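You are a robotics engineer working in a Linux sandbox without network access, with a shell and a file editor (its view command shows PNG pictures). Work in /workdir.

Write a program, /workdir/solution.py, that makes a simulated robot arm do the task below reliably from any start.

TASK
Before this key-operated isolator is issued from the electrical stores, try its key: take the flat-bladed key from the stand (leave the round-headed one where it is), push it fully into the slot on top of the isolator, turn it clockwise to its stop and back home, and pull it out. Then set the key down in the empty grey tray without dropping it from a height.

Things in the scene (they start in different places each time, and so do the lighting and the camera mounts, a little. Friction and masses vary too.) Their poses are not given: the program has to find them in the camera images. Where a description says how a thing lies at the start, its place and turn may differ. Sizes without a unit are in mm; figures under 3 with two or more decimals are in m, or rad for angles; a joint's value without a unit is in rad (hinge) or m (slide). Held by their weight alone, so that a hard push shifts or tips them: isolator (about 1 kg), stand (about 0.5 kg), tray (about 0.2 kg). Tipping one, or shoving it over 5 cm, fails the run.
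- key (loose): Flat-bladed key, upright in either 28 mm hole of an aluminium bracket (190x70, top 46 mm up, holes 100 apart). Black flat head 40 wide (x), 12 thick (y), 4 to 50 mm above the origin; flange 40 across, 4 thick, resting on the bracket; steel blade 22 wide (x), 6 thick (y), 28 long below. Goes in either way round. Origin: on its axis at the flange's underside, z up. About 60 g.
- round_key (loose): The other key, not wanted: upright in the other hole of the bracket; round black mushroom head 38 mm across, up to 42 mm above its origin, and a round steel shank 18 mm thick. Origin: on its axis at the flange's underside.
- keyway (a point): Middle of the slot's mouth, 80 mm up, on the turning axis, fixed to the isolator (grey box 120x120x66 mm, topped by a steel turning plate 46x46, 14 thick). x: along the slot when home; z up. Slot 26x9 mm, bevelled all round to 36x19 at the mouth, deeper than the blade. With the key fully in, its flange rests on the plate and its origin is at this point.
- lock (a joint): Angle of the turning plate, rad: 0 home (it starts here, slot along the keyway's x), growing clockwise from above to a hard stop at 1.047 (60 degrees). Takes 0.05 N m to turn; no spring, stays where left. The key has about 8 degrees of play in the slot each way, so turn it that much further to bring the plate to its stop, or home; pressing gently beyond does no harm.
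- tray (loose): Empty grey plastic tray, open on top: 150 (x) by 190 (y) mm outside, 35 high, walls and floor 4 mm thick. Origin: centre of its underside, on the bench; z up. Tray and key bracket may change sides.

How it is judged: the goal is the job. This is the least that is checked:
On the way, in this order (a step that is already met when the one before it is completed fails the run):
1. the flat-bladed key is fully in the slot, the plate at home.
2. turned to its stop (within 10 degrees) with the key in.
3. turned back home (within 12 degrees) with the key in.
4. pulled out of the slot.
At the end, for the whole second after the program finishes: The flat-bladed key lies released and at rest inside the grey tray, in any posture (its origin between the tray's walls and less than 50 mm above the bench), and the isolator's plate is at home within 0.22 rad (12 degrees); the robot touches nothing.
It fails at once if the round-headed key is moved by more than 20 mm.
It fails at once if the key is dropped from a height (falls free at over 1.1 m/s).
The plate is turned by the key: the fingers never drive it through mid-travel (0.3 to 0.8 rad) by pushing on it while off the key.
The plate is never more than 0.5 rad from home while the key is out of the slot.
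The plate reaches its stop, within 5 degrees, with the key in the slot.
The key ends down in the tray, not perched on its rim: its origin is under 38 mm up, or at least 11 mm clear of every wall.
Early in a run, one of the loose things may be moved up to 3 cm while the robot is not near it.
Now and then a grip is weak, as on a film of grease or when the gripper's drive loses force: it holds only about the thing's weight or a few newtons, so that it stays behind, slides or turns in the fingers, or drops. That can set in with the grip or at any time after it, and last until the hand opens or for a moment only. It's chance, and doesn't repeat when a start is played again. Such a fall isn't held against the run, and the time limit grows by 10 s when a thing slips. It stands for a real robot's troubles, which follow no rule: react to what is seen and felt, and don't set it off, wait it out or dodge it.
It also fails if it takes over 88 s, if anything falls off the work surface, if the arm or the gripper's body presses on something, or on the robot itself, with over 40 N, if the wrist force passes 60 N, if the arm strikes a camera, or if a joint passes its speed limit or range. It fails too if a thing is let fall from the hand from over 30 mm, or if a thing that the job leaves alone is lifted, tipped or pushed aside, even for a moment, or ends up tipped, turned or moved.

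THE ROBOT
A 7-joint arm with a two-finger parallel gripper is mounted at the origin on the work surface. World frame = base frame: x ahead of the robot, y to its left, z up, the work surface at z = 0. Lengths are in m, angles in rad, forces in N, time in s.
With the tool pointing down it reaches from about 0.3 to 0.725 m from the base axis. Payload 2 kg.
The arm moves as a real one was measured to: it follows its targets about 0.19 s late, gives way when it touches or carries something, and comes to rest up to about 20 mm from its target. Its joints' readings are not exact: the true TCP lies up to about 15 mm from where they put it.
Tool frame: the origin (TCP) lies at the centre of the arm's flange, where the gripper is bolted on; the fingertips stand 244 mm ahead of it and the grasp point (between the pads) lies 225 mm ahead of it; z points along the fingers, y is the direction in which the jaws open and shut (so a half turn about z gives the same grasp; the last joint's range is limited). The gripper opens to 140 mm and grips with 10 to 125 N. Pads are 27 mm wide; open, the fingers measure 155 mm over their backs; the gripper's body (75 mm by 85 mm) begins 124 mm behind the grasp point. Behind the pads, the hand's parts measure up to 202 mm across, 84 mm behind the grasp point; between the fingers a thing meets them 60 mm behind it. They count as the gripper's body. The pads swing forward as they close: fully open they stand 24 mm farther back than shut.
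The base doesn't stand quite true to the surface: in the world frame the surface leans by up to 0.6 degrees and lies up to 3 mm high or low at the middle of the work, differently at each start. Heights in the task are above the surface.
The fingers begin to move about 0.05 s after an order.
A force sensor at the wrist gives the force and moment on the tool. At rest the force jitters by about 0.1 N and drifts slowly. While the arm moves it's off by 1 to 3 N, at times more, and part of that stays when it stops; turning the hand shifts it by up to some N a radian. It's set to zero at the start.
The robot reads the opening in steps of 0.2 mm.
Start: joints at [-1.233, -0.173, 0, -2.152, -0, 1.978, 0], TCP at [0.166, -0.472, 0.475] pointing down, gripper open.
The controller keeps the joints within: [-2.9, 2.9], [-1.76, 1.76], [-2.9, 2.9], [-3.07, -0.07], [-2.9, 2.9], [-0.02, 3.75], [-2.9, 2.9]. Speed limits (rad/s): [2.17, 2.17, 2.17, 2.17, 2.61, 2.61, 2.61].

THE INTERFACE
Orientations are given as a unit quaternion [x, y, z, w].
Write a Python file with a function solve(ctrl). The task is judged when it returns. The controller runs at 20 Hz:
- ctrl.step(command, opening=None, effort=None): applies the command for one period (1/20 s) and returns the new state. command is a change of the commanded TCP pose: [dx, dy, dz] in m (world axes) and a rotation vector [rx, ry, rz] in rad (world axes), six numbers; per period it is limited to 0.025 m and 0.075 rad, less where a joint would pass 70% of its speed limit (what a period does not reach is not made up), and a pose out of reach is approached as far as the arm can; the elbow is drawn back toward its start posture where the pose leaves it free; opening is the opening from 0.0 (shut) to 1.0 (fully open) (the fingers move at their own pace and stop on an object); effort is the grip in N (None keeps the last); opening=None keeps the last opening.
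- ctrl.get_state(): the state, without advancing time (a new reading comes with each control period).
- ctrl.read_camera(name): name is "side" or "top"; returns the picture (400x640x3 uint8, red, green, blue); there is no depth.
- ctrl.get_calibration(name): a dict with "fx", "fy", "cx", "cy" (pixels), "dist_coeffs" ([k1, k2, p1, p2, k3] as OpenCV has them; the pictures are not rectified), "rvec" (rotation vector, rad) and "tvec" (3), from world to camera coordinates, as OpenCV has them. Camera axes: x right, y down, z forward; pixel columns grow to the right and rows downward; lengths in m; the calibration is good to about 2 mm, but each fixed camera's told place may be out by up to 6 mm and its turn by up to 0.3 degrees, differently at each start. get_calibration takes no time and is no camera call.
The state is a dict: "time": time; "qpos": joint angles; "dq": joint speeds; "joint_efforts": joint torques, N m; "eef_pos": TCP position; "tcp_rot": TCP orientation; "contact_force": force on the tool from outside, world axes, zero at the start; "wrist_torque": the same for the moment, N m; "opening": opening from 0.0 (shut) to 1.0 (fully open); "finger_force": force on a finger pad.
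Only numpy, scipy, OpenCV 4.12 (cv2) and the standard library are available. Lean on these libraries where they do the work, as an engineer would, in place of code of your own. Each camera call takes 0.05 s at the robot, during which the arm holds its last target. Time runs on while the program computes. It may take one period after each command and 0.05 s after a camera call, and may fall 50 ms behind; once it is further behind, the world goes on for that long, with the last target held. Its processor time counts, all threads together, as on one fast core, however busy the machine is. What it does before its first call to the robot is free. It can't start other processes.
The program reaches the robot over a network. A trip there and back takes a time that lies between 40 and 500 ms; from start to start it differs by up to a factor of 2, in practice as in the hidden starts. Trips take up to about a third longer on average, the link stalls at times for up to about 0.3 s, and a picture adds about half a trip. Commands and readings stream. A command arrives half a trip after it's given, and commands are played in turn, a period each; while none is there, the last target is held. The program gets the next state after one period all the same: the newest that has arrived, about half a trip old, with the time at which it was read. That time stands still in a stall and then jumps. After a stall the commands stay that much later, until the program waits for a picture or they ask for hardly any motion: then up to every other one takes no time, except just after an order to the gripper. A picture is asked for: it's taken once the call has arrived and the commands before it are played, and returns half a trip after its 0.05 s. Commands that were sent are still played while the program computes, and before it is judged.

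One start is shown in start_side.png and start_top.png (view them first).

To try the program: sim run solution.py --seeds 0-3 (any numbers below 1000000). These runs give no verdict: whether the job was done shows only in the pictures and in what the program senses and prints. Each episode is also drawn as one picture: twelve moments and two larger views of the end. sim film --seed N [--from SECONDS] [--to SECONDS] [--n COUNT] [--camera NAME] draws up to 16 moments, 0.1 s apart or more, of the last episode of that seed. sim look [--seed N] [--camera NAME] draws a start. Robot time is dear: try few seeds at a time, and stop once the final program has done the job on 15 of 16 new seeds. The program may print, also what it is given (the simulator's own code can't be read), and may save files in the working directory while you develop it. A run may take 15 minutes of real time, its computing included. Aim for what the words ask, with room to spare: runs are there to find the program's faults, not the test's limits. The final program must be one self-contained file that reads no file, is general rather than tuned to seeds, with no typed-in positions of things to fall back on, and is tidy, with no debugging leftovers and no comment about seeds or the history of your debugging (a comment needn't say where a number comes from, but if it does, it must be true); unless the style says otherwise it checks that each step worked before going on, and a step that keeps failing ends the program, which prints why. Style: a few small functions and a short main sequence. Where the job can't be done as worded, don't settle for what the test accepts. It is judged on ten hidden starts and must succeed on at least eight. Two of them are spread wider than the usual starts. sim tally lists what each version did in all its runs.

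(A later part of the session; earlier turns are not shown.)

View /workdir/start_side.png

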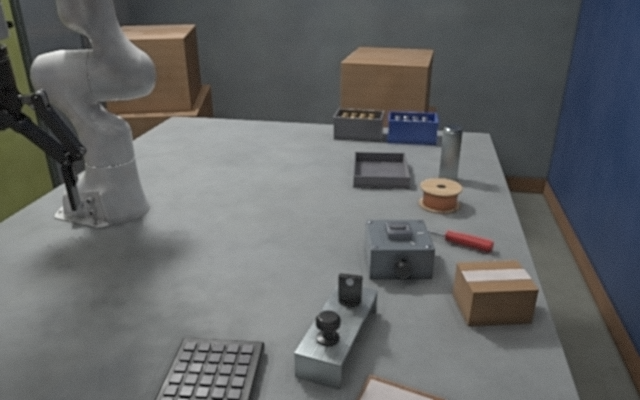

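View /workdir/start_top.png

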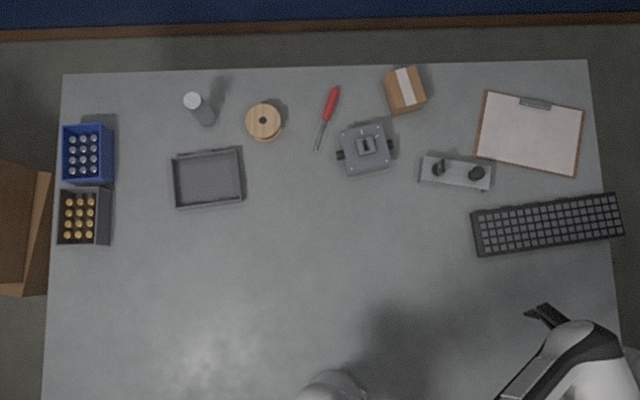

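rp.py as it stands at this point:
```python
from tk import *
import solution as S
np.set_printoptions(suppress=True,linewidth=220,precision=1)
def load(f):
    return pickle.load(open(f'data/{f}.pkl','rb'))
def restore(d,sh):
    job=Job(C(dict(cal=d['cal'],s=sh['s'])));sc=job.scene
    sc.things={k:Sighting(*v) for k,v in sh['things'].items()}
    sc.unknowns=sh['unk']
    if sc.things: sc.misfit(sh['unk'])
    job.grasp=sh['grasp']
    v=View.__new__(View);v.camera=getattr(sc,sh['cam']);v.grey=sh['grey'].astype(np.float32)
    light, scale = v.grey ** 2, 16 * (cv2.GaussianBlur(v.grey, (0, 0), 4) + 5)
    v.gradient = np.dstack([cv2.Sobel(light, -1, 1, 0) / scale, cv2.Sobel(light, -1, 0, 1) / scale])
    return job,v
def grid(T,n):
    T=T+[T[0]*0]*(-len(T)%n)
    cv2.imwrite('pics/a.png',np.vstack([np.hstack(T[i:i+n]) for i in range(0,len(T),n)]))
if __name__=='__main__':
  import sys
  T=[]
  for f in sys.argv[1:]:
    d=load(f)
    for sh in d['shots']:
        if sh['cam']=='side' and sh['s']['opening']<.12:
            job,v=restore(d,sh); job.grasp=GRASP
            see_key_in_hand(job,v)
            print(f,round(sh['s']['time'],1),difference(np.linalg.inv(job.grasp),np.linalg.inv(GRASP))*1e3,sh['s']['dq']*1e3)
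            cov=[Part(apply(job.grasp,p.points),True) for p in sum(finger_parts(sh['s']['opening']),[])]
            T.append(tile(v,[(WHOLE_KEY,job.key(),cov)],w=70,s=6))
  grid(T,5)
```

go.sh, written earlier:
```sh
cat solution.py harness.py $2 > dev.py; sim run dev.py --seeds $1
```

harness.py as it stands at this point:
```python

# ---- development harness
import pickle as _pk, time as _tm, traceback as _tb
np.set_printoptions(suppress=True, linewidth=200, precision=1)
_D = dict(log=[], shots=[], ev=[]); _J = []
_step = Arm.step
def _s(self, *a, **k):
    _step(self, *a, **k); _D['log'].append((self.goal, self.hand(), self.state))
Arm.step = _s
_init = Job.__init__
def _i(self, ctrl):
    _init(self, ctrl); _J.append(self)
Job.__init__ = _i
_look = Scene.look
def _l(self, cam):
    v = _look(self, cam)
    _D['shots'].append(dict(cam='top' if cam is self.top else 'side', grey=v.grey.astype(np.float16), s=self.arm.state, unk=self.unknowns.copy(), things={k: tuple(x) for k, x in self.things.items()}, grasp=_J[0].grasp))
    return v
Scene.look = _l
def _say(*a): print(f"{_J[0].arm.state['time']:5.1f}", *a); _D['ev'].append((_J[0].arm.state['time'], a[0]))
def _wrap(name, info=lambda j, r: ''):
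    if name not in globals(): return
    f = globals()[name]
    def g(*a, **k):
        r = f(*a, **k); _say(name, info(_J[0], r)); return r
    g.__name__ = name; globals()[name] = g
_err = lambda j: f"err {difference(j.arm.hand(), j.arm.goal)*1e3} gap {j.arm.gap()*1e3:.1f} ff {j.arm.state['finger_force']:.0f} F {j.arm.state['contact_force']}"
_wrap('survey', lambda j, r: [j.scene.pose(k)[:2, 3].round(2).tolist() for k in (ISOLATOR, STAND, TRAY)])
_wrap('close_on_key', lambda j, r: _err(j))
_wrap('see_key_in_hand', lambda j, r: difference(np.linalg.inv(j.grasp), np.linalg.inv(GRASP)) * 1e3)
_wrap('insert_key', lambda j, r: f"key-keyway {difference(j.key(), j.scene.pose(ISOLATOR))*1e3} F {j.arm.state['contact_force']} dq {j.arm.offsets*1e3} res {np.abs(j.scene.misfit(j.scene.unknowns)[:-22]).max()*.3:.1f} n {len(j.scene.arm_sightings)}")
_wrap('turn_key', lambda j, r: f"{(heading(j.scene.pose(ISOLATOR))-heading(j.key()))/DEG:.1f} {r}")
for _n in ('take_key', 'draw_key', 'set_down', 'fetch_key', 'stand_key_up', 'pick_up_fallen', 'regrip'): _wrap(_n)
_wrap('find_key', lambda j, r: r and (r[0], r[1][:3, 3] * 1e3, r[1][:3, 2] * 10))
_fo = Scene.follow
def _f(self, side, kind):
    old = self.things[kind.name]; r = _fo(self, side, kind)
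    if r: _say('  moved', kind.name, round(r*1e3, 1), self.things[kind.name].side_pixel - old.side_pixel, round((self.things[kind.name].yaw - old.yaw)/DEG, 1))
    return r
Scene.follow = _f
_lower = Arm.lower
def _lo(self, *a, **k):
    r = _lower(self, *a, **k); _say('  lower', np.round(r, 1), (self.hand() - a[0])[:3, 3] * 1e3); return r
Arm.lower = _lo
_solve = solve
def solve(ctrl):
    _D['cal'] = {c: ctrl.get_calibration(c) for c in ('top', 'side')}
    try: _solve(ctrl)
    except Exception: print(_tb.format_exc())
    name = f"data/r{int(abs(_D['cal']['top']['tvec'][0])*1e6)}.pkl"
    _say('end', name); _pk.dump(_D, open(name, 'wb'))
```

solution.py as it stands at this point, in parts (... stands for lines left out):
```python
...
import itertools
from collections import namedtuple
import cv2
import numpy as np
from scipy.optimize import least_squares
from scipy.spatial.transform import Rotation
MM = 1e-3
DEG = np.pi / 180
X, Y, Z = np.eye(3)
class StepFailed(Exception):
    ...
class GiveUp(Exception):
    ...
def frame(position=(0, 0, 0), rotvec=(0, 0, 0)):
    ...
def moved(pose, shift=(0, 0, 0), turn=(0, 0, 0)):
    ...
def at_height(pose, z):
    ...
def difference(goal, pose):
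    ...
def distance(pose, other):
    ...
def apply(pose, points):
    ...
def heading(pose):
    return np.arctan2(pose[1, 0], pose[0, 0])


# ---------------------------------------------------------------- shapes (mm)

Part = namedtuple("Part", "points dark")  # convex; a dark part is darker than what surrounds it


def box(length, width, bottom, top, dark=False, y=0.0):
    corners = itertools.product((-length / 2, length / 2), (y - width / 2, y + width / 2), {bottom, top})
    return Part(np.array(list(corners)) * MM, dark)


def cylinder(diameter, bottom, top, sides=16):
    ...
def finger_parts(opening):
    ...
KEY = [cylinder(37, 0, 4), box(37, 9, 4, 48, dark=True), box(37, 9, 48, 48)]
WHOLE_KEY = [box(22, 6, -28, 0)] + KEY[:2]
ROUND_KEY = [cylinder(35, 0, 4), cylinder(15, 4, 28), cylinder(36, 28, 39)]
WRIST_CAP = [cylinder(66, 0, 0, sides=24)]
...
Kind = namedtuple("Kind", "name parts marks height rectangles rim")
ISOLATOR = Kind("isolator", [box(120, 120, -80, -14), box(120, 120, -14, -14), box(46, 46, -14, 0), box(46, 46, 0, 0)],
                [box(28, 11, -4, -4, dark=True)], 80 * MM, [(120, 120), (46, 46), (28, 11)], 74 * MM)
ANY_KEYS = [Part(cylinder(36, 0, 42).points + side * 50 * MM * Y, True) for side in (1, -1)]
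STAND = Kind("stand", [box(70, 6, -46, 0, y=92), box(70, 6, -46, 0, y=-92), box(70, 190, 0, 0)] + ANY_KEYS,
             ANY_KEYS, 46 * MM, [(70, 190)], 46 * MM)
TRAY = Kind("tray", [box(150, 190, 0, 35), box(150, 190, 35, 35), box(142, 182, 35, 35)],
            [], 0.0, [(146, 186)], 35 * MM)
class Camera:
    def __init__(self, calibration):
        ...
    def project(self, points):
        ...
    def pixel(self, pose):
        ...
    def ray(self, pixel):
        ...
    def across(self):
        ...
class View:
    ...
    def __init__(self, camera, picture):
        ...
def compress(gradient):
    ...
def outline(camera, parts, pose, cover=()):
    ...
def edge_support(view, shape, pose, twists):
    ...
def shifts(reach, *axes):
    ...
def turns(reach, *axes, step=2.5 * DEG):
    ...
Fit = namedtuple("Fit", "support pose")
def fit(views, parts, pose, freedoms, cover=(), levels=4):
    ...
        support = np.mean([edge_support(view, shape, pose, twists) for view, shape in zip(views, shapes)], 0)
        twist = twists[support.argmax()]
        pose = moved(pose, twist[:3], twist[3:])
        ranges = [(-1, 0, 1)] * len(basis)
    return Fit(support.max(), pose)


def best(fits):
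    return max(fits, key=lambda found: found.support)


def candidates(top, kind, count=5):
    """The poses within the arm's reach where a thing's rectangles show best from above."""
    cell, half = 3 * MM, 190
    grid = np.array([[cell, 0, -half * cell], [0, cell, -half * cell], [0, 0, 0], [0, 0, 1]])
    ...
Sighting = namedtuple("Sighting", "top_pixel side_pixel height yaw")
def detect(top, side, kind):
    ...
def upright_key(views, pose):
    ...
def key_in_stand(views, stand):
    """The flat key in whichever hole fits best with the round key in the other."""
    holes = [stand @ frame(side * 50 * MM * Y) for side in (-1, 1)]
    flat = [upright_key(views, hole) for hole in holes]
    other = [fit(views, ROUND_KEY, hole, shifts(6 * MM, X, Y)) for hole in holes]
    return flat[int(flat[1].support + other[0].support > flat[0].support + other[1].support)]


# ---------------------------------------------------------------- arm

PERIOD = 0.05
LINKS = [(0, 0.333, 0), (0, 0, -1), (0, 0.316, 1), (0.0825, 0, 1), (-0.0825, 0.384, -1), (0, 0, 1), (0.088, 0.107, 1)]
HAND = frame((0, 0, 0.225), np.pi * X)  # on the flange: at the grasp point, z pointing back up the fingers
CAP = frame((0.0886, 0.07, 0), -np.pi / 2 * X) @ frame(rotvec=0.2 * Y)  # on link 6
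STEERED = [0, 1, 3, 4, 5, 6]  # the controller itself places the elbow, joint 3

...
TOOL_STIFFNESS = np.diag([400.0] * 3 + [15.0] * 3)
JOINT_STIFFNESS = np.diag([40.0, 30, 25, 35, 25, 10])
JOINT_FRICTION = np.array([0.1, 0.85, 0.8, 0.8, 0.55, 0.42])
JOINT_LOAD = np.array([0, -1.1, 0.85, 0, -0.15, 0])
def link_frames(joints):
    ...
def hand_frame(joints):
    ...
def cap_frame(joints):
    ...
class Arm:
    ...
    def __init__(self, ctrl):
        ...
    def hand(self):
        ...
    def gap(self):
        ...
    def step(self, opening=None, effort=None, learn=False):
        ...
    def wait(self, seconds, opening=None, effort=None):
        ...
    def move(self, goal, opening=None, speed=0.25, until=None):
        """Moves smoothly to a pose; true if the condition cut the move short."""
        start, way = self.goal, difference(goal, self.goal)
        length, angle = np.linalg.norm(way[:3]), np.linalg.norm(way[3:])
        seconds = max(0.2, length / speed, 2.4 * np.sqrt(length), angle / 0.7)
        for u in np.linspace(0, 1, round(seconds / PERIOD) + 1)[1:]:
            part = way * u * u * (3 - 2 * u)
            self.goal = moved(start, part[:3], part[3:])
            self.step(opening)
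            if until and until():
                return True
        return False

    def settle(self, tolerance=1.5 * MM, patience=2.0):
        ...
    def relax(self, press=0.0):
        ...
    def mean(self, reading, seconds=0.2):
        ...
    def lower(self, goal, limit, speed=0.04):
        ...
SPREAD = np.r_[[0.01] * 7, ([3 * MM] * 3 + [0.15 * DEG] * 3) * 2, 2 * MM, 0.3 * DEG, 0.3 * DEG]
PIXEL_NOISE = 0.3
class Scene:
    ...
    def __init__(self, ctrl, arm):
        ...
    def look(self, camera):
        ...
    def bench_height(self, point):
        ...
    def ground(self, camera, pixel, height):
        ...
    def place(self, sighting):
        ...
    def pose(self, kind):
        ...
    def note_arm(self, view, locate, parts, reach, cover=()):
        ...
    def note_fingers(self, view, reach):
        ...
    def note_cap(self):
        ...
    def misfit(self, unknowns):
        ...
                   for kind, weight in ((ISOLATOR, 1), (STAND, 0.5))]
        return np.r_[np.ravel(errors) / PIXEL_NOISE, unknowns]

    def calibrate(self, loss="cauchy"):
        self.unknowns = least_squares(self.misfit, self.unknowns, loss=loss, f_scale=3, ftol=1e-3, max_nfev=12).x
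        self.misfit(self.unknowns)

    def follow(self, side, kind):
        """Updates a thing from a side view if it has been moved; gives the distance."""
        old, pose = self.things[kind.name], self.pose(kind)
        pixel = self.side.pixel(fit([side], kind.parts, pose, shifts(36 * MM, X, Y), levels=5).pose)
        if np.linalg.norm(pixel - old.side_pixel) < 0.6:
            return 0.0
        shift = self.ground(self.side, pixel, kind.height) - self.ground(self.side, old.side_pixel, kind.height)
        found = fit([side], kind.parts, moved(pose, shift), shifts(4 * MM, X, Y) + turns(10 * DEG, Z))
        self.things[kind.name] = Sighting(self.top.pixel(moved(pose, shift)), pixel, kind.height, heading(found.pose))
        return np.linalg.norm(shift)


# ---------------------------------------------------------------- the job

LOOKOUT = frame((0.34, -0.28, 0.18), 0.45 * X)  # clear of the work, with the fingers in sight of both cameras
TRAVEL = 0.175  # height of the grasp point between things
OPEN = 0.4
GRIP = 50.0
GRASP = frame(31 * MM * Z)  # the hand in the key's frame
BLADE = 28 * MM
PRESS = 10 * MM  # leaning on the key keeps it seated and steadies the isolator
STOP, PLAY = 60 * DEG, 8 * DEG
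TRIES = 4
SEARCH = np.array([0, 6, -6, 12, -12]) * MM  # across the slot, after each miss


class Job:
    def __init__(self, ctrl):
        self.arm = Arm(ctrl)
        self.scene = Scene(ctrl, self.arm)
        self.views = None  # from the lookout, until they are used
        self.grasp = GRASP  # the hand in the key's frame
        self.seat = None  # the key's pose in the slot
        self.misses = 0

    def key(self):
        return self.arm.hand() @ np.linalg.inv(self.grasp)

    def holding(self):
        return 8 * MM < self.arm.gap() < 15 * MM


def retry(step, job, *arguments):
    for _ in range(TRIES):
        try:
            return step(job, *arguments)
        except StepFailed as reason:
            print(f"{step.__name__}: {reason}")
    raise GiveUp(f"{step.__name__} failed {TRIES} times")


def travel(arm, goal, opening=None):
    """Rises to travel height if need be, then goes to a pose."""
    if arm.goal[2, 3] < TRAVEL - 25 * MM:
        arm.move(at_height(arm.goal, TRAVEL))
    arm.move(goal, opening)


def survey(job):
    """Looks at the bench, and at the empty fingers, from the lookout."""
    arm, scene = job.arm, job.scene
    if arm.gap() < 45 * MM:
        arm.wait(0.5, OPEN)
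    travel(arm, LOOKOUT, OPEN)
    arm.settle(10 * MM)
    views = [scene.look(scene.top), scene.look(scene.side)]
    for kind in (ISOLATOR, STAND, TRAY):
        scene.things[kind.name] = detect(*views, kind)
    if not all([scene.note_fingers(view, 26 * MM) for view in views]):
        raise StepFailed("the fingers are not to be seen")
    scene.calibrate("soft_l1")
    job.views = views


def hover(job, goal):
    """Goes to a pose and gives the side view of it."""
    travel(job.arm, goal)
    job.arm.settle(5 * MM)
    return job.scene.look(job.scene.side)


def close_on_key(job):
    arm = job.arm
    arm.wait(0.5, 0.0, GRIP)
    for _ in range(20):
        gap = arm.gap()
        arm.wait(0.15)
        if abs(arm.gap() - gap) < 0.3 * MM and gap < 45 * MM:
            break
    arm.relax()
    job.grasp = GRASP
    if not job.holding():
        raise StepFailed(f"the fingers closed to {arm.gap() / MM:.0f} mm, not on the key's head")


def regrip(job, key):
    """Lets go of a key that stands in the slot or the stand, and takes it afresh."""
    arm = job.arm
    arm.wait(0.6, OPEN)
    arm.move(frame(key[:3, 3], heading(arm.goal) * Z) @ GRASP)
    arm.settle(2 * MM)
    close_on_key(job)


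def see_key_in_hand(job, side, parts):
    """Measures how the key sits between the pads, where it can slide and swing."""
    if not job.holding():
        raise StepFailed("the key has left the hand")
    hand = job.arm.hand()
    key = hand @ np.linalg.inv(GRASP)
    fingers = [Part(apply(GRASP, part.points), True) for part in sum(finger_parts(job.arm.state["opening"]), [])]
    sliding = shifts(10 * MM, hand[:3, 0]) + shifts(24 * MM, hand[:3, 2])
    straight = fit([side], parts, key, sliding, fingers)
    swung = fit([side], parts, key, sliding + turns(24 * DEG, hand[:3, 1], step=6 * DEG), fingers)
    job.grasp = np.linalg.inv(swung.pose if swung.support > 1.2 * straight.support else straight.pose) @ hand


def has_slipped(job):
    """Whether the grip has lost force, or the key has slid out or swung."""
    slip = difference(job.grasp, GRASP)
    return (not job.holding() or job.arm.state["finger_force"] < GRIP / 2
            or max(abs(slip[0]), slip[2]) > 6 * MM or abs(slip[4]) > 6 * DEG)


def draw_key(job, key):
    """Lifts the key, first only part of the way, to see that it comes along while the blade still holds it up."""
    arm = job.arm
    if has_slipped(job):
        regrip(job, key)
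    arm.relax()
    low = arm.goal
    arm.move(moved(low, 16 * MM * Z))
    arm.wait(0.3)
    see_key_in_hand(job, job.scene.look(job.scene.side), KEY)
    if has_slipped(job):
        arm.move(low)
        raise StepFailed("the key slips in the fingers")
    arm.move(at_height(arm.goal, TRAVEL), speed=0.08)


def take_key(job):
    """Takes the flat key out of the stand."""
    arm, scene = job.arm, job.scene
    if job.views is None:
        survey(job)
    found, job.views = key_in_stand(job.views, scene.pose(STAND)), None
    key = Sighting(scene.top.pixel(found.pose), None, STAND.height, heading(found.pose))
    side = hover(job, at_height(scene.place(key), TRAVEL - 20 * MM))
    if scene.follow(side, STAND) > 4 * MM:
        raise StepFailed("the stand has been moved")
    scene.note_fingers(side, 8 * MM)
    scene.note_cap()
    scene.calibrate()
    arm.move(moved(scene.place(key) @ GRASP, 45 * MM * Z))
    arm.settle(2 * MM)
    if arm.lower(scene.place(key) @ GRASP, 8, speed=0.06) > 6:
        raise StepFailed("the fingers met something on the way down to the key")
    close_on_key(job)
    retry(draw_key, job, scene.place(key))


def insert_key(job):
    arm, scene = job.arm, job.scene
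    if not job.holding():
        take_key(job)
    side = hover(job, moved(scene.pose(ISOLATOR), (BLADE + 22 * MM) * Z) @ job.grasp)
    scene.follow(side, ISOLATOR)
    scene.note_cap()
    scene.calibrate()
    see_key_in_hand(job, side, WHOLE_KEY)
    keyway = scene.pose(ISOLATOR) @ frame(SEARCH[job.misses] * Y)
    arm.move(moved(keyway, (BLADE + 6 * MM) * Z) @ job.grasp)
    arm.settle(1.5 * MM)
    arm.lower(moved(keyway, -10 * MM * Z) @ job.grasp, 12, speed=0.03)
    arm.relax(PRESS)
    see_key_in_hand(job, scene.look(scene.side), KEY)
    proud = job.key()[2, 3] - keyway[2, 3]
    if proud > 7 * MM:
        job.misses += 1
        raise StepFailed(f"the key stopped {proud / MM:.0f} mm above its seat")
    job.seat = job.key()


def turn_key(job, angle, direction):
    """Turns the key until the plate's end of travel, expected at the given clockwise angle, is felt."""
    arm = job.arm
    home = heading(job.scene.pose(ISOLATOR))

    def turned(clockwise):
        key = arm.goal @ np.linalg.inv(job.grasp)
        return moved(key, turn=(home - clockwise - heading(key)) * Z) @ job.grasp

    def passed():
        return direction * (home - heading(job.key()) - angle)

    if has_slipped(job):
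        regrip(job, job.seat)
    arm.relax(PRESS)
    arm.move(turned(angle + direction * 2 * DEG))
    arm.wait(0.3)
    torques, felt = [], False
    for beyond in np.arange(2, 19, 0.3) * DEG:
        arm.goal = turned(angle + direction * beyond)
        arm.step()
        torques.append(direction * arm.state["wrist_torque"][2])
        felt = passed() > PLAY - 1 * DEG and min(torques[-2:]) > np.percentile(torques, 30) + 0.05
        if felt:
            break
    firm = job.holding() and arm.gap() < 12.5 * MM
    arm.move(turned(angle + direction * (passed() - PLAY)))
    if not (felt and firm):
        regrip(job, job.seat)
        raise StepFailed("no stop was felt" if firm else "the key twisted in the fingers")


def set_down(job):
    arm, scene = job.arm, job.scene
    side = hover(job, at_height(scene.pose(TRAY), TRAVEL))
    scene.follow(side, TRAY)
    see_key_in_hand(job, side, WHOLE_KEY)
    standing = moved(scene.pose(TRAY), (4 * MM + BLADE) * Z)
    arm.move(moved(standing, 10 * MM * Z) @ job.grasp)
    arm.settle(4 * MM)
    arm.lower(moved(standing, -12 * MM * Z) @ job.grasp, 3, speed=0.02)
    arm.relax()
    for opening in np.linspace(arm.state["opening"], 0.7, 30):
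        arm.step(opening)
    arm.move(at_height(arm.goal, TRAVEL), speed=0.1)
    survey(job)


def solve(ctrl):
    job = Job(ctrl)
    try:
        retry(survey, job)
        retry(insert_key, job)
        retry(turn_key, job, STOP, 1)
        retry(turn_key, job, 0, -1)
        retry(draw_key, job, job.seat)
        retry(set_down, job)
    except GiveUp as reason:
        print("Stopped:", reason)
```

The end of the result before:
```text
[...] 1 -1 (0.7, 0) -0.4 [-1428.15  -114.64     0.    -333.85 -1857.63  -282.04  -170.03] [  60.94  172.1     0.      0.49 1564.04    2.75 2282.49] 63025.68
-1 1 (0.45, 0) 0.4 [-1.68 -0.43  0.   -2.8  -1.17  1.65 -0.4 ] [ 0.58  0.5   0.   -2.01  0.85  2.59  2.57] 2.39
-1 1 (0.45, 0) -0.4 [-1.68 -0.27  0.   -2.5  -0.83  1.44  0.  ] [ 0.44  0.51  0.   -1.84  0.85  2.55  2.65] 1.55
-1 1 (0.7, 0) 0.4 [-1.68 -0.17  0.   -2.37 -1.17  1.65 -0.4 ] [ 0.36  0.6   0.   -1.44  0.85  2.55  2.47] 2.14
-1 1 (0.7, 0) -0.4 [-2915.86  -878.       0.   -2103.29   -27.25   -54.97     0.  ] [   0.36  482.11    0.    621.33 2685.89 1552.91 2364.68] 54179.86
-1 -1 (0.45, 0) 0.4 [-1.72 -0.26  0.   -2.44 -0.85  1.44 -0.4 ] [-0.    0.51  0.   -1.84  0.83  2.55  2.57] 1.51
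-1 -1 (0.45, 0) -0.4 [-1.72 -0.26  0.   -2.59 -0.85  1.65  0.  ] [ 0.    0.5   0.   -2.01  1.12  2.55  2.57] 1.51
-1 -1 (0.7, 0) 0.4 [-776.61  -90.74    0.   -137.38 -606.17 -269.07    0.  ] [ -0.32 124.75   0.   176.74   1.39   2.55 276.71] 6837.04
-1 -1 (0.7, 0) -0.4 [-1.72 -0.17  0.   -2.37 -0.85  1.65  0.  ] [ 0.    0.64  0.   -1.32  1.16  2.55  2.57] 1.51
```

```bash
cd /workdir; python3 - <<'E'
s=open('solution.py').read()
def rep(a,b,n=1):
    global s
    assert s.count(a)>=1,a
    s=s.replace(a,b)
rep('''    return np.arctan2(pose[1, 0], pose[0, 0])
''','''    return np.arctan2(pose[1, 0], pose[0, 0])


def bearing(vector):
    return np.arctan2(vector[1], vector[0])


def nearest_half_turn(angle, to):
    return to + (angle - to + np.pi / 2) % np.pi - np.pi / 2


def is_over(point, pose, length, width):
    return np.all(np.abs(apply(np.linalg.inv(pose), point)[:2]) < np.array([length, width]) * MM / 2)
''')
a=s.index('        start, way = self.goal, difference(goal, self.goal)');b=s.index('            self.step(opening)\n            if until')
s=s[:a]+'''        start = self.goal

        def swing(point):
            return (bearing(point) - bearing(start[:3, 3])) * Z

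        # The hand's turn is reckoned relative to the arm's swing, which keeps the last joint in range.
        way = difference(moved(goal, turn=-swing(goal[:3, 3])), start)
        length = np.linalg.norm(way[:3])
        angle = max(np.linalg.norm(way[3:]), np.linalg.norm(way[3:] + swing(goal[:3, 3])))
        seconds = max(0.2, length / speed, 2.4 * np.sqrt(length), angle / 0.75)
        for u in np.linspace(0, 1, round(seconds / PERIOD) + 1)[1:]:
            part = way * u * u * (3 - 2 * u)
            self.goal = moved(moved(start, part[:3], part[3:]), turn=swing(start[:3, 3] + part[:3]))
'''+s[b:]
rep('''# ---------------------------------------------------------------- arm
''','''# How a loose key comes to rest: on flange and head, on flange and blade, on the head's edge, on the blade's end.
POSTURES = [frame(20 * MM * Z, 107 * DEG * X), frame(17 * MM * Z, 59 * DEG * X), frame(20 * MM * Z, 90 * DEG * Y),
            frame(28 * MM * Z)]


def loose_key(views, spot):
    """The key at rest with its head near a spot on a level surface."""
    guesses = []
    for posture, yaw in itertools.product(POSTURES, np.arange(0, 360, 20) * DEG):
        pose = frame(spot, yaw * Z) @ posture
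        guesses.append(moved(pose, -18 * MM * pose[:3, 2] * (1, 1, 0)))
    rough = sorted((fit(views, WHOLE_KEY, guess, shifts(14 * MM, X, Y), levels=1) for guess in guesses),
                   key=lambda found: -found.support)
    return best(fit(views, WHOLE_KEY, found.pose, shifts(4 * MM, X, Y) + turns(10 * DEG, Z, step=5 * DEG))
                for found in rough[:6])


def new_dark_spots(before, now):
    """Pixels at the middle of the key-sized patches that have darkened most."""
    loss = 1 - (now.grey + 5) / (before.grey + 5)
    loss = cv2.GaussianBlur(cv2.morphologyEx(loss, cv2.MORPH_OPEN, np.ones((5, 5))), (0, 0), 5)
    rows, columns = np.nonzero((loss == cv2.dilate(loss, np.ones((21, 21)))) & (loss > 0.1))
    return np.c_[columns, rows][np.argsort(-loss[rows, columns])]


# ---------------------------------------------------------------- arm
''')
rep('''# ---------------------------------------------------------------- the job
''','''    def find_loose_keys(self, before, views):
        """Fits of the key wherever the bench has darkened, each with the height of what it would rest on."""
        found = []
        pixels = [pixel for pixel in new_dark_spots(before, views[0])
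                  if -0.8 < bearing(self.ground(self.top, pixel, 0)) < 1.4]
        for pixel in pixels[:3]:
            for kind, size, height in ((ISOLATOR, (120, 120), 66), (STAND, (70, 190), 46), (TRAY, (150, 190), 4),
                                       (None, None, 0)):
                spot = self.ground(self.top, pixel, (height + 15) * MM) - 15 * MM * Z
                if kind is None or is_over(spot, self.pose(kind), *size):
                    found.append((loose_key(views, spot), spot[2]))
                    break
        return found


# ---------------------------------------------------------------- the job
''')
s=s.replace("        return np.linalg.norm(shift)\n\n\n    def find","        return np.linalg.norm(shift)\n\n    def find")
rep('''    def follow(self, side, kind):''','''    def find_tray(self, views):
        """Uses both calibrated views at once, as from above the tray's shadows pass for its walls."""
        rough = best((fit(views, TRAY.parts, guess, shifts(30 * MM, X, Y), levels=1)
                      for guess in candidates(views[0], TRAY)), 2, "the tray")
        pose = fit(views, TRAY.parts, rough.pose, shifts(4 * MM, X, Y) + turns(5 * DEG, Z)).pose
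        self.things[TRAY.name] = Sighting(self.top.pixel(pose), self.side.pixel(pose), TRAY.height, heading(pose))

    def follow(self, side, kind):''')
rep('''def best(fits):
    return max(fits, key=lambda found: found.support)
''','''def best(fits, least=-np.inf, name=""):
    found = max(fits, key=lambda item: item.support, default=None)
    if found is None or found.support < least:
        raise StepFailed(f"{name} is not to be seen")
    return found
''')
s=s[:s.index('LOOKOUT = ')]+'''LOOKOUT = frame((0.34, -0.28, 0.18), 0.45 * X)  # clear of the work, with the fingers in sight of both cameras
CLEARING = np.array([0.17, 0.48, 0])  # beside the arm's base, for taking hold of a fallen key
TRAVEL = 0.175  # height of the grasp point between things
OPEN, WIDE_OPEN = 0.4, 0.52
GRIP = 50.0
GRASP = frame(31 * MM * Z)  # the hand in an upright key's frame
BLADE = 28 * MM
PRESS = 10 * MM  # leaning on the key keeps it seated and steadies the isolator
STOP, PLAY = 60 * DEG, 8 * DEG
TRIES = 4
SEARCH = np.array([0, 6, -6, 12]) * MM  # across the slot, after each miss


class Job:
    def __init__(self, ctrl):
        self.arm = Arm(ctrl)
        self.scene = Scene(ctrl, self.arm)
        self.views = None  # from the lookout, until they are used
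        self.first_view = None  # from above, before anything was touched
        self.hole = None  # the key's hole, in the stand's frame
        self.seat = None  # the key's pose in the slot
        self.grasp = GRASP  # the hand in the key's frame
        self.upright = True  # whether the key was taken standing, by the flats of its head
        self.clearance = 0.0  # of the grasp point above what a fallen key lay on
        self.misses = 0

    def key(self):
        return self.arm.hand() @ np.linalg.inv(self.grasp)

    def holding(self):
        return 7 * MM < self.arm.gap() < (16 if self.upright else 48) * MM


def retry(step, job, *arguments):
    for _ in range(TRIES):
        try:
            return step(job, *arguments)
        except StepFailed as reason:
            print(f"{step.__name__}: {reason}")
    raise GiveUp(f"{step.__name__} failed {TRIES} times")


def travel(arm, goal, opening=None):
    """Rises to travel height if need be, then goes to a pose."""
    if arm.goal[2, 3] < TRAVEL - 25 * MM:
        arm.move(at_height(arm.goal, TRAVEL))
    arm.move(goal, opening)


def hover(job, goal):
    """Goes to a pose and gives the side view of it."""
    travel(job.arm, goal)
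    job.arm.settle(5 * MM)
    return job.scene.look(job.scene.side)


def survey(job):
    """Looks at the bench, and at the empty fingers, from the lookout."""
    arm, scene = job.arm, job.scene
    if arm.gap() < 50 * MM:
        arm.wait(0.4, WIDE_OPEN)
    travel(arm, LOOKOUT, OPEN)
    arm.settle(10 * MM)
    views = [scene.look(scene.top), scene.look(scene.side)]
    for kind in (ISOLATOR, STAND):
        scene.things[kind.name] = detect(*views, kind)
    if not scene.arm_sightings:
        if not all([scene.note_fingers(view, 26 * MM) for view in views]):
            scene.arm_sightings.clear()
            raise StepFailed("the fingers are not to be seen")
        scene.calibrate("soft_l1")
    scene.find_tray(views)
    job.views, job.first_view = views, job.first_view or views[0]


def find_key(job):
    """The key's pose, and the height of what it rests on (None if it stands in its hole or the slot)."""
    scene = job.scene
    if job.views is None:
        survey(job)
    views, job.views = job.views, None
    if job.hole is None:
        key = best([key_in_stand(views, scene.pose(STAND))], 1.8, "the key").pose
        job.hole = np.linalg.inv(scene.pose(STAND)) @ key
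        return key, None
    places = [(upright_key(views, pose), None) for pose in (scene.pose(STAND) @ job.hole, scene.pose(ISOLATOR))]
    found, rest = max(places + scene.find_loose_keys(job.first_view, views), key=lambda place: place[0].support)
    return best([found], 1.5, "the key").pose, rest


def close_on_key(job, grasp=GRASP):
    arm = job.arm
    arm.wait(0.5, 0.0, GRIP)
    for _ in range(20):
        gap = arm.gap()
        arm.wait(0.15)
        if abs(arm.gap() - gap) < 0.3 * MM and gap < 50 * MM:
            break
    arm.relax()
    job.grasp, job.upright = grasp, grasp is GRASP
    if not job.holding():
        raise StepFailed(f"the fingers closed to {arm.gap() / MM:.0f} mm, not on the key's head")


def reach_down(job, goal):
    """Brings the open fingers down around the key."""
    arm = job.arm
    arm.move(moved(goal, 45 * MM * Z))
    arm.settle(2 * MM)
    if arm.lower(goal, 8, speed=0.06) > 6:
        arm.move(at_height(arm.goal, TRAVEL))
        raise StepFailed("the fingers met something on the way down to the key")


def regrip(job, key):
    """Lets go of a key that stands in the slot or the stand, and takes it afresh."""
    arm = job.arm
    arm.wait(0.6, OPEN)
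    arm.move(frame(key[:3, 3], heading(arm.goal) * Z) @ GRASP)
    arm.settle(2 * MM)
    close_on_key(job)


def see_key_in_hand(job, side, parts):
    """Measures how a key that was taken upright sits between the pads, where it can slide and swing."""
    if not job.holding():
        raise StepFailed("the key has left the hand")
    if not job.upright:
        return
    hand = job.arm.hand()
    key = hand @ np.linalg.inv(GRASP)
    fingers = [Part(apply(GRASP, part.points), True) for part in sum(finger_parts(job.arm.state["opening"]), [])]
    sliding = shifts(10 * MM, hand[:3, 0]) + shifts(24 * MM, hand[:3, 2])
    straight = fit([side], parts, key, sliding, fingers)
    swung = fit([side], parts, key, sliding + turns(24 * DEG, hand[:3, 1], step=6 * DEG), fingers)
    job.grasp = np.linalg.inv(swung.pose if swung.support > 1.2 * straight.support else straight.pose) @ hand


def has_slipped(job):
    """Whether the grip has lost force, or the key has slid out or swung."""
    slip = difference(job.grasp, GRASP)
    return (not job.holding() or job.arm.state["finger_force"] < GRIP / 2
            or max(abs(slip[0]), slip[2]) > 6 * MM or abs(slip[4]) > 6 * DEG)


def draw_key(job, key):
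    """Lifts the key, first only part of the way, to see that it comes along while the blade still holds it up."""
    arm = job.arm
    if has_slipped(job):
        regrip(job, key)
    arm.relax()
    low = arm.goal
    arm.move(moved(low, 16 * MM * Z))
    arm.wait(0.3)
    see_key_in_hand(job, job.scene.look(job.scene.side), KEY)
    if has_slipped(job):
        arm.move(low)
        raise StepFailed("the key slips in the fingers")
    arm.move(at_height(arm.goal, TRAVEL), speed=0.08)


def take_upright_key(job, key):
    """Takes the key from the stand or the slot, refining the calibration just above it."""
    scene = job.scene
    sighting = Sighting(scene.top.pixel(key), None, key[2, 3] - scene.bench_height(key[:3, 3]), heading(key))
    side = hover(job, moved(key, 75 * MM * Z) @ GRASP)
    if scene.follow(side, STAND) > 4 * MM and is_over(key[:3, 3], scene.pose(STAND), 150, 250):
        raise StepFailed("the stand has been moved")
    scene.note_fingers(side, 8 * MM)
    scene.note_cap()
    scene.calibrate()
    key = scene.place(sighting)
    reach_down(job, key @ GRASP)
    close_on_key(job)
    retry(draw_key, job, key)


def fallen_grasp(key, rest, yaw, lean=0.0):
    """The hand's pose across a fallen key's head, at a heading near yaw and leaning away from the blade."""
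    axis = bearing(key[:3, 2])
    tips = apply(key, 22 * MM * Z)
    tips[2] = rest + (3 + 13.5 * np.sin(lean)) * MM
    hinge = np.array([-np.sin(axis), np.cos(axis), 0])
    return moved(frame(tips, nearest_half_turn(axis, yaw) * Z), turn=lean * hinge) @ frame(19 * MM * Z)


def lift_fallen_key(job, key, rest):
    arm = job.arm
    close_on_key(job, np.linalg.inv(key) @ arm.hand())
    job.clearance = arm.hand()[2, 3] - rest
    arm.move(at_height(arm.goal, TRAVEL), speed=0.15)
    if not job.holding():
        raise StepFailed("the key stayed behind")


def fetch_key(job):
    """Gets the key into the hand from wherever it is."""
    key, rest = find_key(job)
    if rest is None or key[2, 2] > 0.9:
        take_upright_key(job, frame(key[:3, 3], nearest_half_turn(heading(key), 0) * Z))
    else:
        goal = fallen_grasp(key, rest, bearing(key[:3, 3]))
        travel(job.arm, at_height(goal, TRAVEL - 15 * MM), WIDE_OPEN)
        reach_down(job, goal)
        lift_fallen_key(job, key, rest)


def lay_down(job, goal):
    """Lowers the hand until the key, expected to touch at the given pose, rests on what is beneath it."""
    arm = job.arm
    arm.move(moved(goal, 10 * MM * Z))
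    arm.settle(3 * MM, patience=1.0)
    force = arm.lower(moved(goal, -12 * MM * Z), 3, speed=0.025)
    arm.relax()
    return force > 1.5


def stand_key_up(job):
    """Lays a fallen key in the clearing, takes it again with the hand leaning, and swings its blade down.

    It is laid so that, over the isolator, the hand will lean towards the arm's base and stay within reach.
    """
    arm, scene = job.arm, job.scene
    keyway, outward, rest = scene.pose(ISOLATOR), bearing(CLEARING), scene.bench_height(CLEARING)
    head = outward + np.copysign(np.pi / 2, keyway[:3, 1] @ keyway[:3, 3])
    hand = moved(arm.goal, CLEARING - arm.goal[:3, 3], (head - bearing(job.key()[:3, 2])) * Z)
    travel(arm, at_height(hand, TRAVEL))
    if not job.holding():
        raise StepFailed("the key has left the hand")
    lay_down(job, at_height(hand, rest + job.clearance))
    key, rest = job.key(), arm.hand()[2, 3] - job.clearance
    arm.wait(0.5, WIDE_OPEN)
    goal = fallen_grasp(key, rest, heading(hand), lean=50 * DEG)
    arm.move(moved(arm.goal, 10 * MM * Z))
    arm.move(moved(goal, 8 * MM * Z))
    arm.move(goal)
    arm.settle(1.5 * MM)
    lift_fallen_key(job, key @ frame(rotvec=np.pi * Z) if key[:3, 0] @ CLEARING < 0 else key, rest)


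def insert_key(job):
    arm, scene = job.arm, job.scene
    if not job.holding():
        fetch_key(job)
    if job.key()[2, 2] < 0.7:
        stand_key_up(job)
    side = hover(job, moved(scene.pose(ISOLATOR), (BLADE + 22 * MM) * Z) @ job.grasp)
    scene.follow(side, ISOLATOR)
    if job.upright:
        scene.note_cap()
        scene.calibrate()
    see_key_in_hand(job, side, WHOLE_KEY)
    keyway = scene.pose(ISOLATOR) @ frame(SEARCH[job.misses] * Y)
    arm.move(moved(keyway, (BLADE + 6 * MM) * Z) @ job.grasp)
    arm.settle(1.5 * MM)
    arm.lower(moved(keyway, -10 * MM * Z) @ job.grasp, 12, speed=0.03)
    arm.relax(PRESS / 2)
    see_key_in_hand(job, scene.look(scene.side), KEY)
    proud = job.key()[2, 3] - keyway[2, 3]
    if proud > (7 if job.upright else 14) * MM:
        job.misses += 1
        raise StepFailed(f"the key stopped {proud / MM:.0f} mm above its seat")
    job.seat = job.key() if job.upright else scene.pose(ISOLATOR)
    if not job.upright:
        arm.relax()
        arm.wait(0.5, WIDE_OPEN)
        arm.move(moved(arm.goal, 50 * MM * Z))
        arm.move(moved(job.seat @ GRASP, 45 * MM * Z))
        reach_down(job, job.seat @ GRASP)
        close_on_key(job)


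def turn_key(job, angle, direction):
    """Turns the key until the plate's end of travel, expected at the given clockwise angle, is felt."""
    arm = job.arm
    home = heading(job.scene.pose(ISOLATOR))

    def turned(beyond):
        key = arm.goal @ np.linalg.inv(job.grasp)
        return moved(key, turn=(home - angle - direction * beyond - heading(key)) * Z) @ job.grasp

    def passed():
        return direction * ((home - angle - heading(job.key()) + np.pi) % (2 * np.pi) - np.pi)

    if has_slipped(job):
        regrip(job, job.seat)
    arm.relax(PRESS)
    arm.move(turned(2 * DEG))
    arm.wait(0.3)
    torques, felt = [], False
    for beyond in np.arange(2, 19, 0.3) * DEG:
        arm.goal = turned(beyond)
        arm.step()
        torques.append(direction * arm.state["wrist_torque"][2])
        felt = passed() > PLAY - 1 * DEG and min(torques[-2:]) > np.percentile(torques, 30) + 0.05
        if felt:
            break
    firm = job.holding() and arm.gap() < 12.5 * MM
    arm.move(turned(passed() - PLAY))
    if not (felt and firm):
        regrip(job, job.seat)
        raise StepFailed("no stop was felt" if firm else "the key twisted in the fingers")


def put_key_in_tray(job):
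    arm, scene = job.arm, job.scene
    if not job.holding():
        key, rest = find_key(job)
        if in_tray(job, key):
            return
        fetch_key(job, key, rest)
    side = hover(job, at_height(scene.pose(TRAY), TRAVEL))
    scene.follow(side, TRAY)
    see_key_in_hand(job, side, WHOLE_KEY)
    floor = moved(scene.pose(TRAY), 4 * MM * Z)
    lay_down(job, moved(floor, BLADE * Z) @ job.grasp if job.upright else moved(floor, job.clearance * Z))
    for opening in np.linspace(arm.state["opening"], 0.6, 20):
        arm.step(opening)
    arm.wait(0.3)
    arm.move(at_height(arm.goal, TRAVEL), speed=0.1)
    if not in_tray(job, find_key(job)[0]):
        raise StepFailed("the key is not in the tray")


def in_tray(job, key):
    return is_over(key[:3, 3], job.scene.pose(TRAY), 142, 182)


def solve(ctrl):
    job = Job(ctrl)
    try:
        retry(survey, job)
        retry(insert_key, job)
        retry(turn_key, job, STOP, 1)
        retry(turn_key, job, 0.0, -1)
        retry(draw_key, job, job.seat)
        retry(put_key_in_tray, job)
        print("Done: the key turned the plate to its stop and back, and is in the tray.")
    except GiveUp as reason:
        print("Stopped:", reason)
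'''
rep('''def fetch_key(job):
    """Gets the key into the hand from wherever it is."""
    key, rest = find_key(job)
''','''def fetch_key(job, key, rest):
    """Gets the key into the hand from wherever it was found."""
''')
rep("        fetch_key(job)\n","        fetch_key(job, *find_key(job))\n")
rep("""    force = arm.lower(moved(goal, -12 * MM * Z), 3, speed=0.025)
    arm.relax()
    return force > 1.5
""","""    arm.lower(moved(goal, -12 * MM * Z), 3, speed=0.025)
    arm.relax()
""")
open('solution.py','w').write(s)
h=open('harness.py').read()
h=h.replace("'set_down', 'fetch_key', 'stand_key_up', 'pick_up_fallen'","'put_key_in_tray', 'stand_key_up', 'lift_fallen_key'").replace("r and (r[0], r[1][:3, 3] * 1e3, r[1][:3, 2] * 10)","f'{r[0][:3, 3] * 1e3} axis {r[0][:3, 2] * 10} x {r[0][:3, 0] * 10} rest {r[1]}'")
open('harness.py','w').write(h)
E
cat > fk.py <<'E'
from rp import *
import sys,time
T=[]
for f in sys.argv[1:]:
    d=load(f);S_=d['shots']
    idx=[i for i in range(2,len(S_)-1) if S_[i]['cam']=='top' and S_[i+1]['cam']=='side' and np.linalg.norm(hand_frame(S_[i]['s']['qpos'])[:3,3]-LOOKOUT[:3,3])<.03]
    for i in idx:
        j0,v0=restore(d,S_[0]);j1,v1=restore(d,S_[1]);j0.scene.things={k:Sighting(*x) for k,x in S_[2]['things'].items()};j0.scene.misfit(S_[2]['unk']);v1.camera=j0.scene.side
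        hole=np.linalg.inv(j0.scene.pose(STAND))@key_in_stand([v0,v1],j0.scene.pose(STAND)).pose
        job,top=restore(d,S_[i]);_,side=restore(d,S_[i+1]);sc=job.scene;side.camera=sc.side;V=[top,side]
        t=time.process_time()
        for k in (ISOLATOR,STAND): sc.things[k.name]=detect(*V,k)
        sc.find_tray(V);t1=time.process_time()-t
        P=[(upright_key(V,p),None) for p in (sc.pose(STAND)@hole,sc.pose(ISOLATOR))]+sc.find_loose_keys(v0,V)
        print(f,i,[(round(p.support,1),p.pose[:3,3].round(2).tolist(),round(p.pose[2,2],1)) for p,r in P],round(t1,2),round(time.process_time()-t,2))
        b=max(P,key=lambda p:p[0].support)[0]
        T+=[tile(v,[(WHOLE_KEY,b.pose),(TRAY.parts[1:2],sc.pose(TRAY))],w=80,s=4) for v in V]
grid(T,6)
E
export OMP_NUM_THREADS=1 OPENBLAS_NUM_THREADS=1; python3 fk.py r20919 r9566 r4002 r19173 | sed 's/np.float64//g;s/np.float32//g'
cat > drop.py <<'E'

_hover = hover; _N = [0]
def hover(job, goal):
    if job.holding():
        _N[0] += 1
        if _N[0] == WHICH:
            a = job.arm; mid = moved(a.goal, (goal - a.goal)[:3, 3] * SHARE * (1, 1, 0))
            a.move(mid); a.wait(0.25, 0.16); a.wait(0.2, 0.0); _say('FORCED DROP')
    return _hover(job, goal)
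E
(cat drop.py; echo "WHICH, SHARE = 1, 0.55") > drop1.py; (cat drop.py; echo "WHICH, SHARE = 2, 0.45") > drop2.py; sh go.sh 1-1 drop1.py
```

View /workdir/pics/a.png

```text
r20919 10 [((1.7), [0.58, -0.2, 0.05], (1.0)), ((1.2), [0.7, -0.02, 0.08], (1.0)), ((3.0), [0.5, 0.2, 0.03], (1.0)), ((1.2), [0.22, -0.05, 0.02], (-0.3)), ((0.7), [0.21, 0.13, 0.02], (-0.3))] 1.1 1.56
r9566 10 [((2.2), [0.54, 0.39, 0.04], (1.0)), ((1.4), [0.71, -0.01, 0.08], (1.0)), ((3.0), [0.46, -0.14, 0.03], (1.0)), ((1.5), [0.76, -0.1, 0.03], (1.0)), ((2.1), [0.69, -0.08, 0.02], (-0.3))] 1.1 1.58
r4002 10 [((0.9), [0.62, 0.32, 0.05], (1.0)), ((1.1), [0.48, 0.05, 0.08], (1.0)), ((3.3), [0.44, -0.22, 0.03], (1.0))] 1.11 1.29
r19173 10 [((1.4), [0.58, -0.25, 0.05], (1.0)), ((1.8), [0.59, 0.03, 0.08], (1.0)), ((3.3), [0.49, 0.31, 0.03], (1.0)), ((1.5), [0.55, 0.33, 0.03], (1.0)), ((2.2), [0.55, 0.4, 0.02], (0.5))] 0.98 1.42
seed 1: ran (44.42 s, 5.13 s of it while the program computed)
  peaks (forces smoothed over 0.04 s; joint_speed as a share of its limit): {'wrist_N': 23.91, 'joint_speed': 0.41}
  printed:
      2.8 survey [[0.63, -0.05], [0.55, -0.35], [0.5, 0.26]]
      2.8 find_key [ 538.2 -296.2   44.4] axis [ 0.  0. 10.] x [10.  -0.9  0. ] rest None
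      9.4   lower -0.1 [-0.  -0.1  0.4]
     10.1 close_on_key err [ 0.   0.   0.   0.7 -0.9 -2.1] gap 10.7 ff 50 F [ 0.5  1.9 -0.1]
     10.9 see_key_in_hand [ 0.5 -0.   4.3 -0.   0.   0. ]
     12.0 draw_key 
     13.3 FORCED DROP
     15.3   moved isolator 19.1 [-5.2  3.2] 0.0
    insert_key: the key has left the hand
     18.6 survey [[0.62, -0.07], [0.55, -0.35], [0.51, 0.26]]
     18.6 find_key [ 554.6 -233.3   17.8] axis [-9.2 -2.5 -2.9] x [ 2.6 -9.7  0. ] rest -0.002245341485031069
     24.1   lower 16.2 [ 4.3 -2.7 41.6]
    insert_key: the fingers met something on the way down to the key
     27.4 survey [[0.62, -0.07], [0.55, -0.35], [0.51, 0.26]]
     27.4 find_key [ 554.9 -235.    17.8] axis [-9.1 -2.9 -2.9] x [ 3.  -9.5  0. ] rest -0.002245341485031069
     32.7   lower 19.1 [ 4.4 -2.9 41.4]
    insert_key: the fingers met something on the way down to the key
     35.9 survey [[0.62, -0.07], [0.56, -0.35], [0.51, 0.26]]
     35.9 find_key [ 554.  -226.2   17.8] axis [-9.5  1.4 -2.9] x [-1.4 -9.9  0. ] rest -0.0022465195463402393
     41.9   lower 23.1 [ 5.9 -3.  41.4]
    insert_key: the fingers met something on the way down to the key
    Stopped: insert_key failed 4 times
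     42.8 end data/r1553.pkl
seed 1 drawn, picture: /workdir/pics/film_35_1.png
1 run
```

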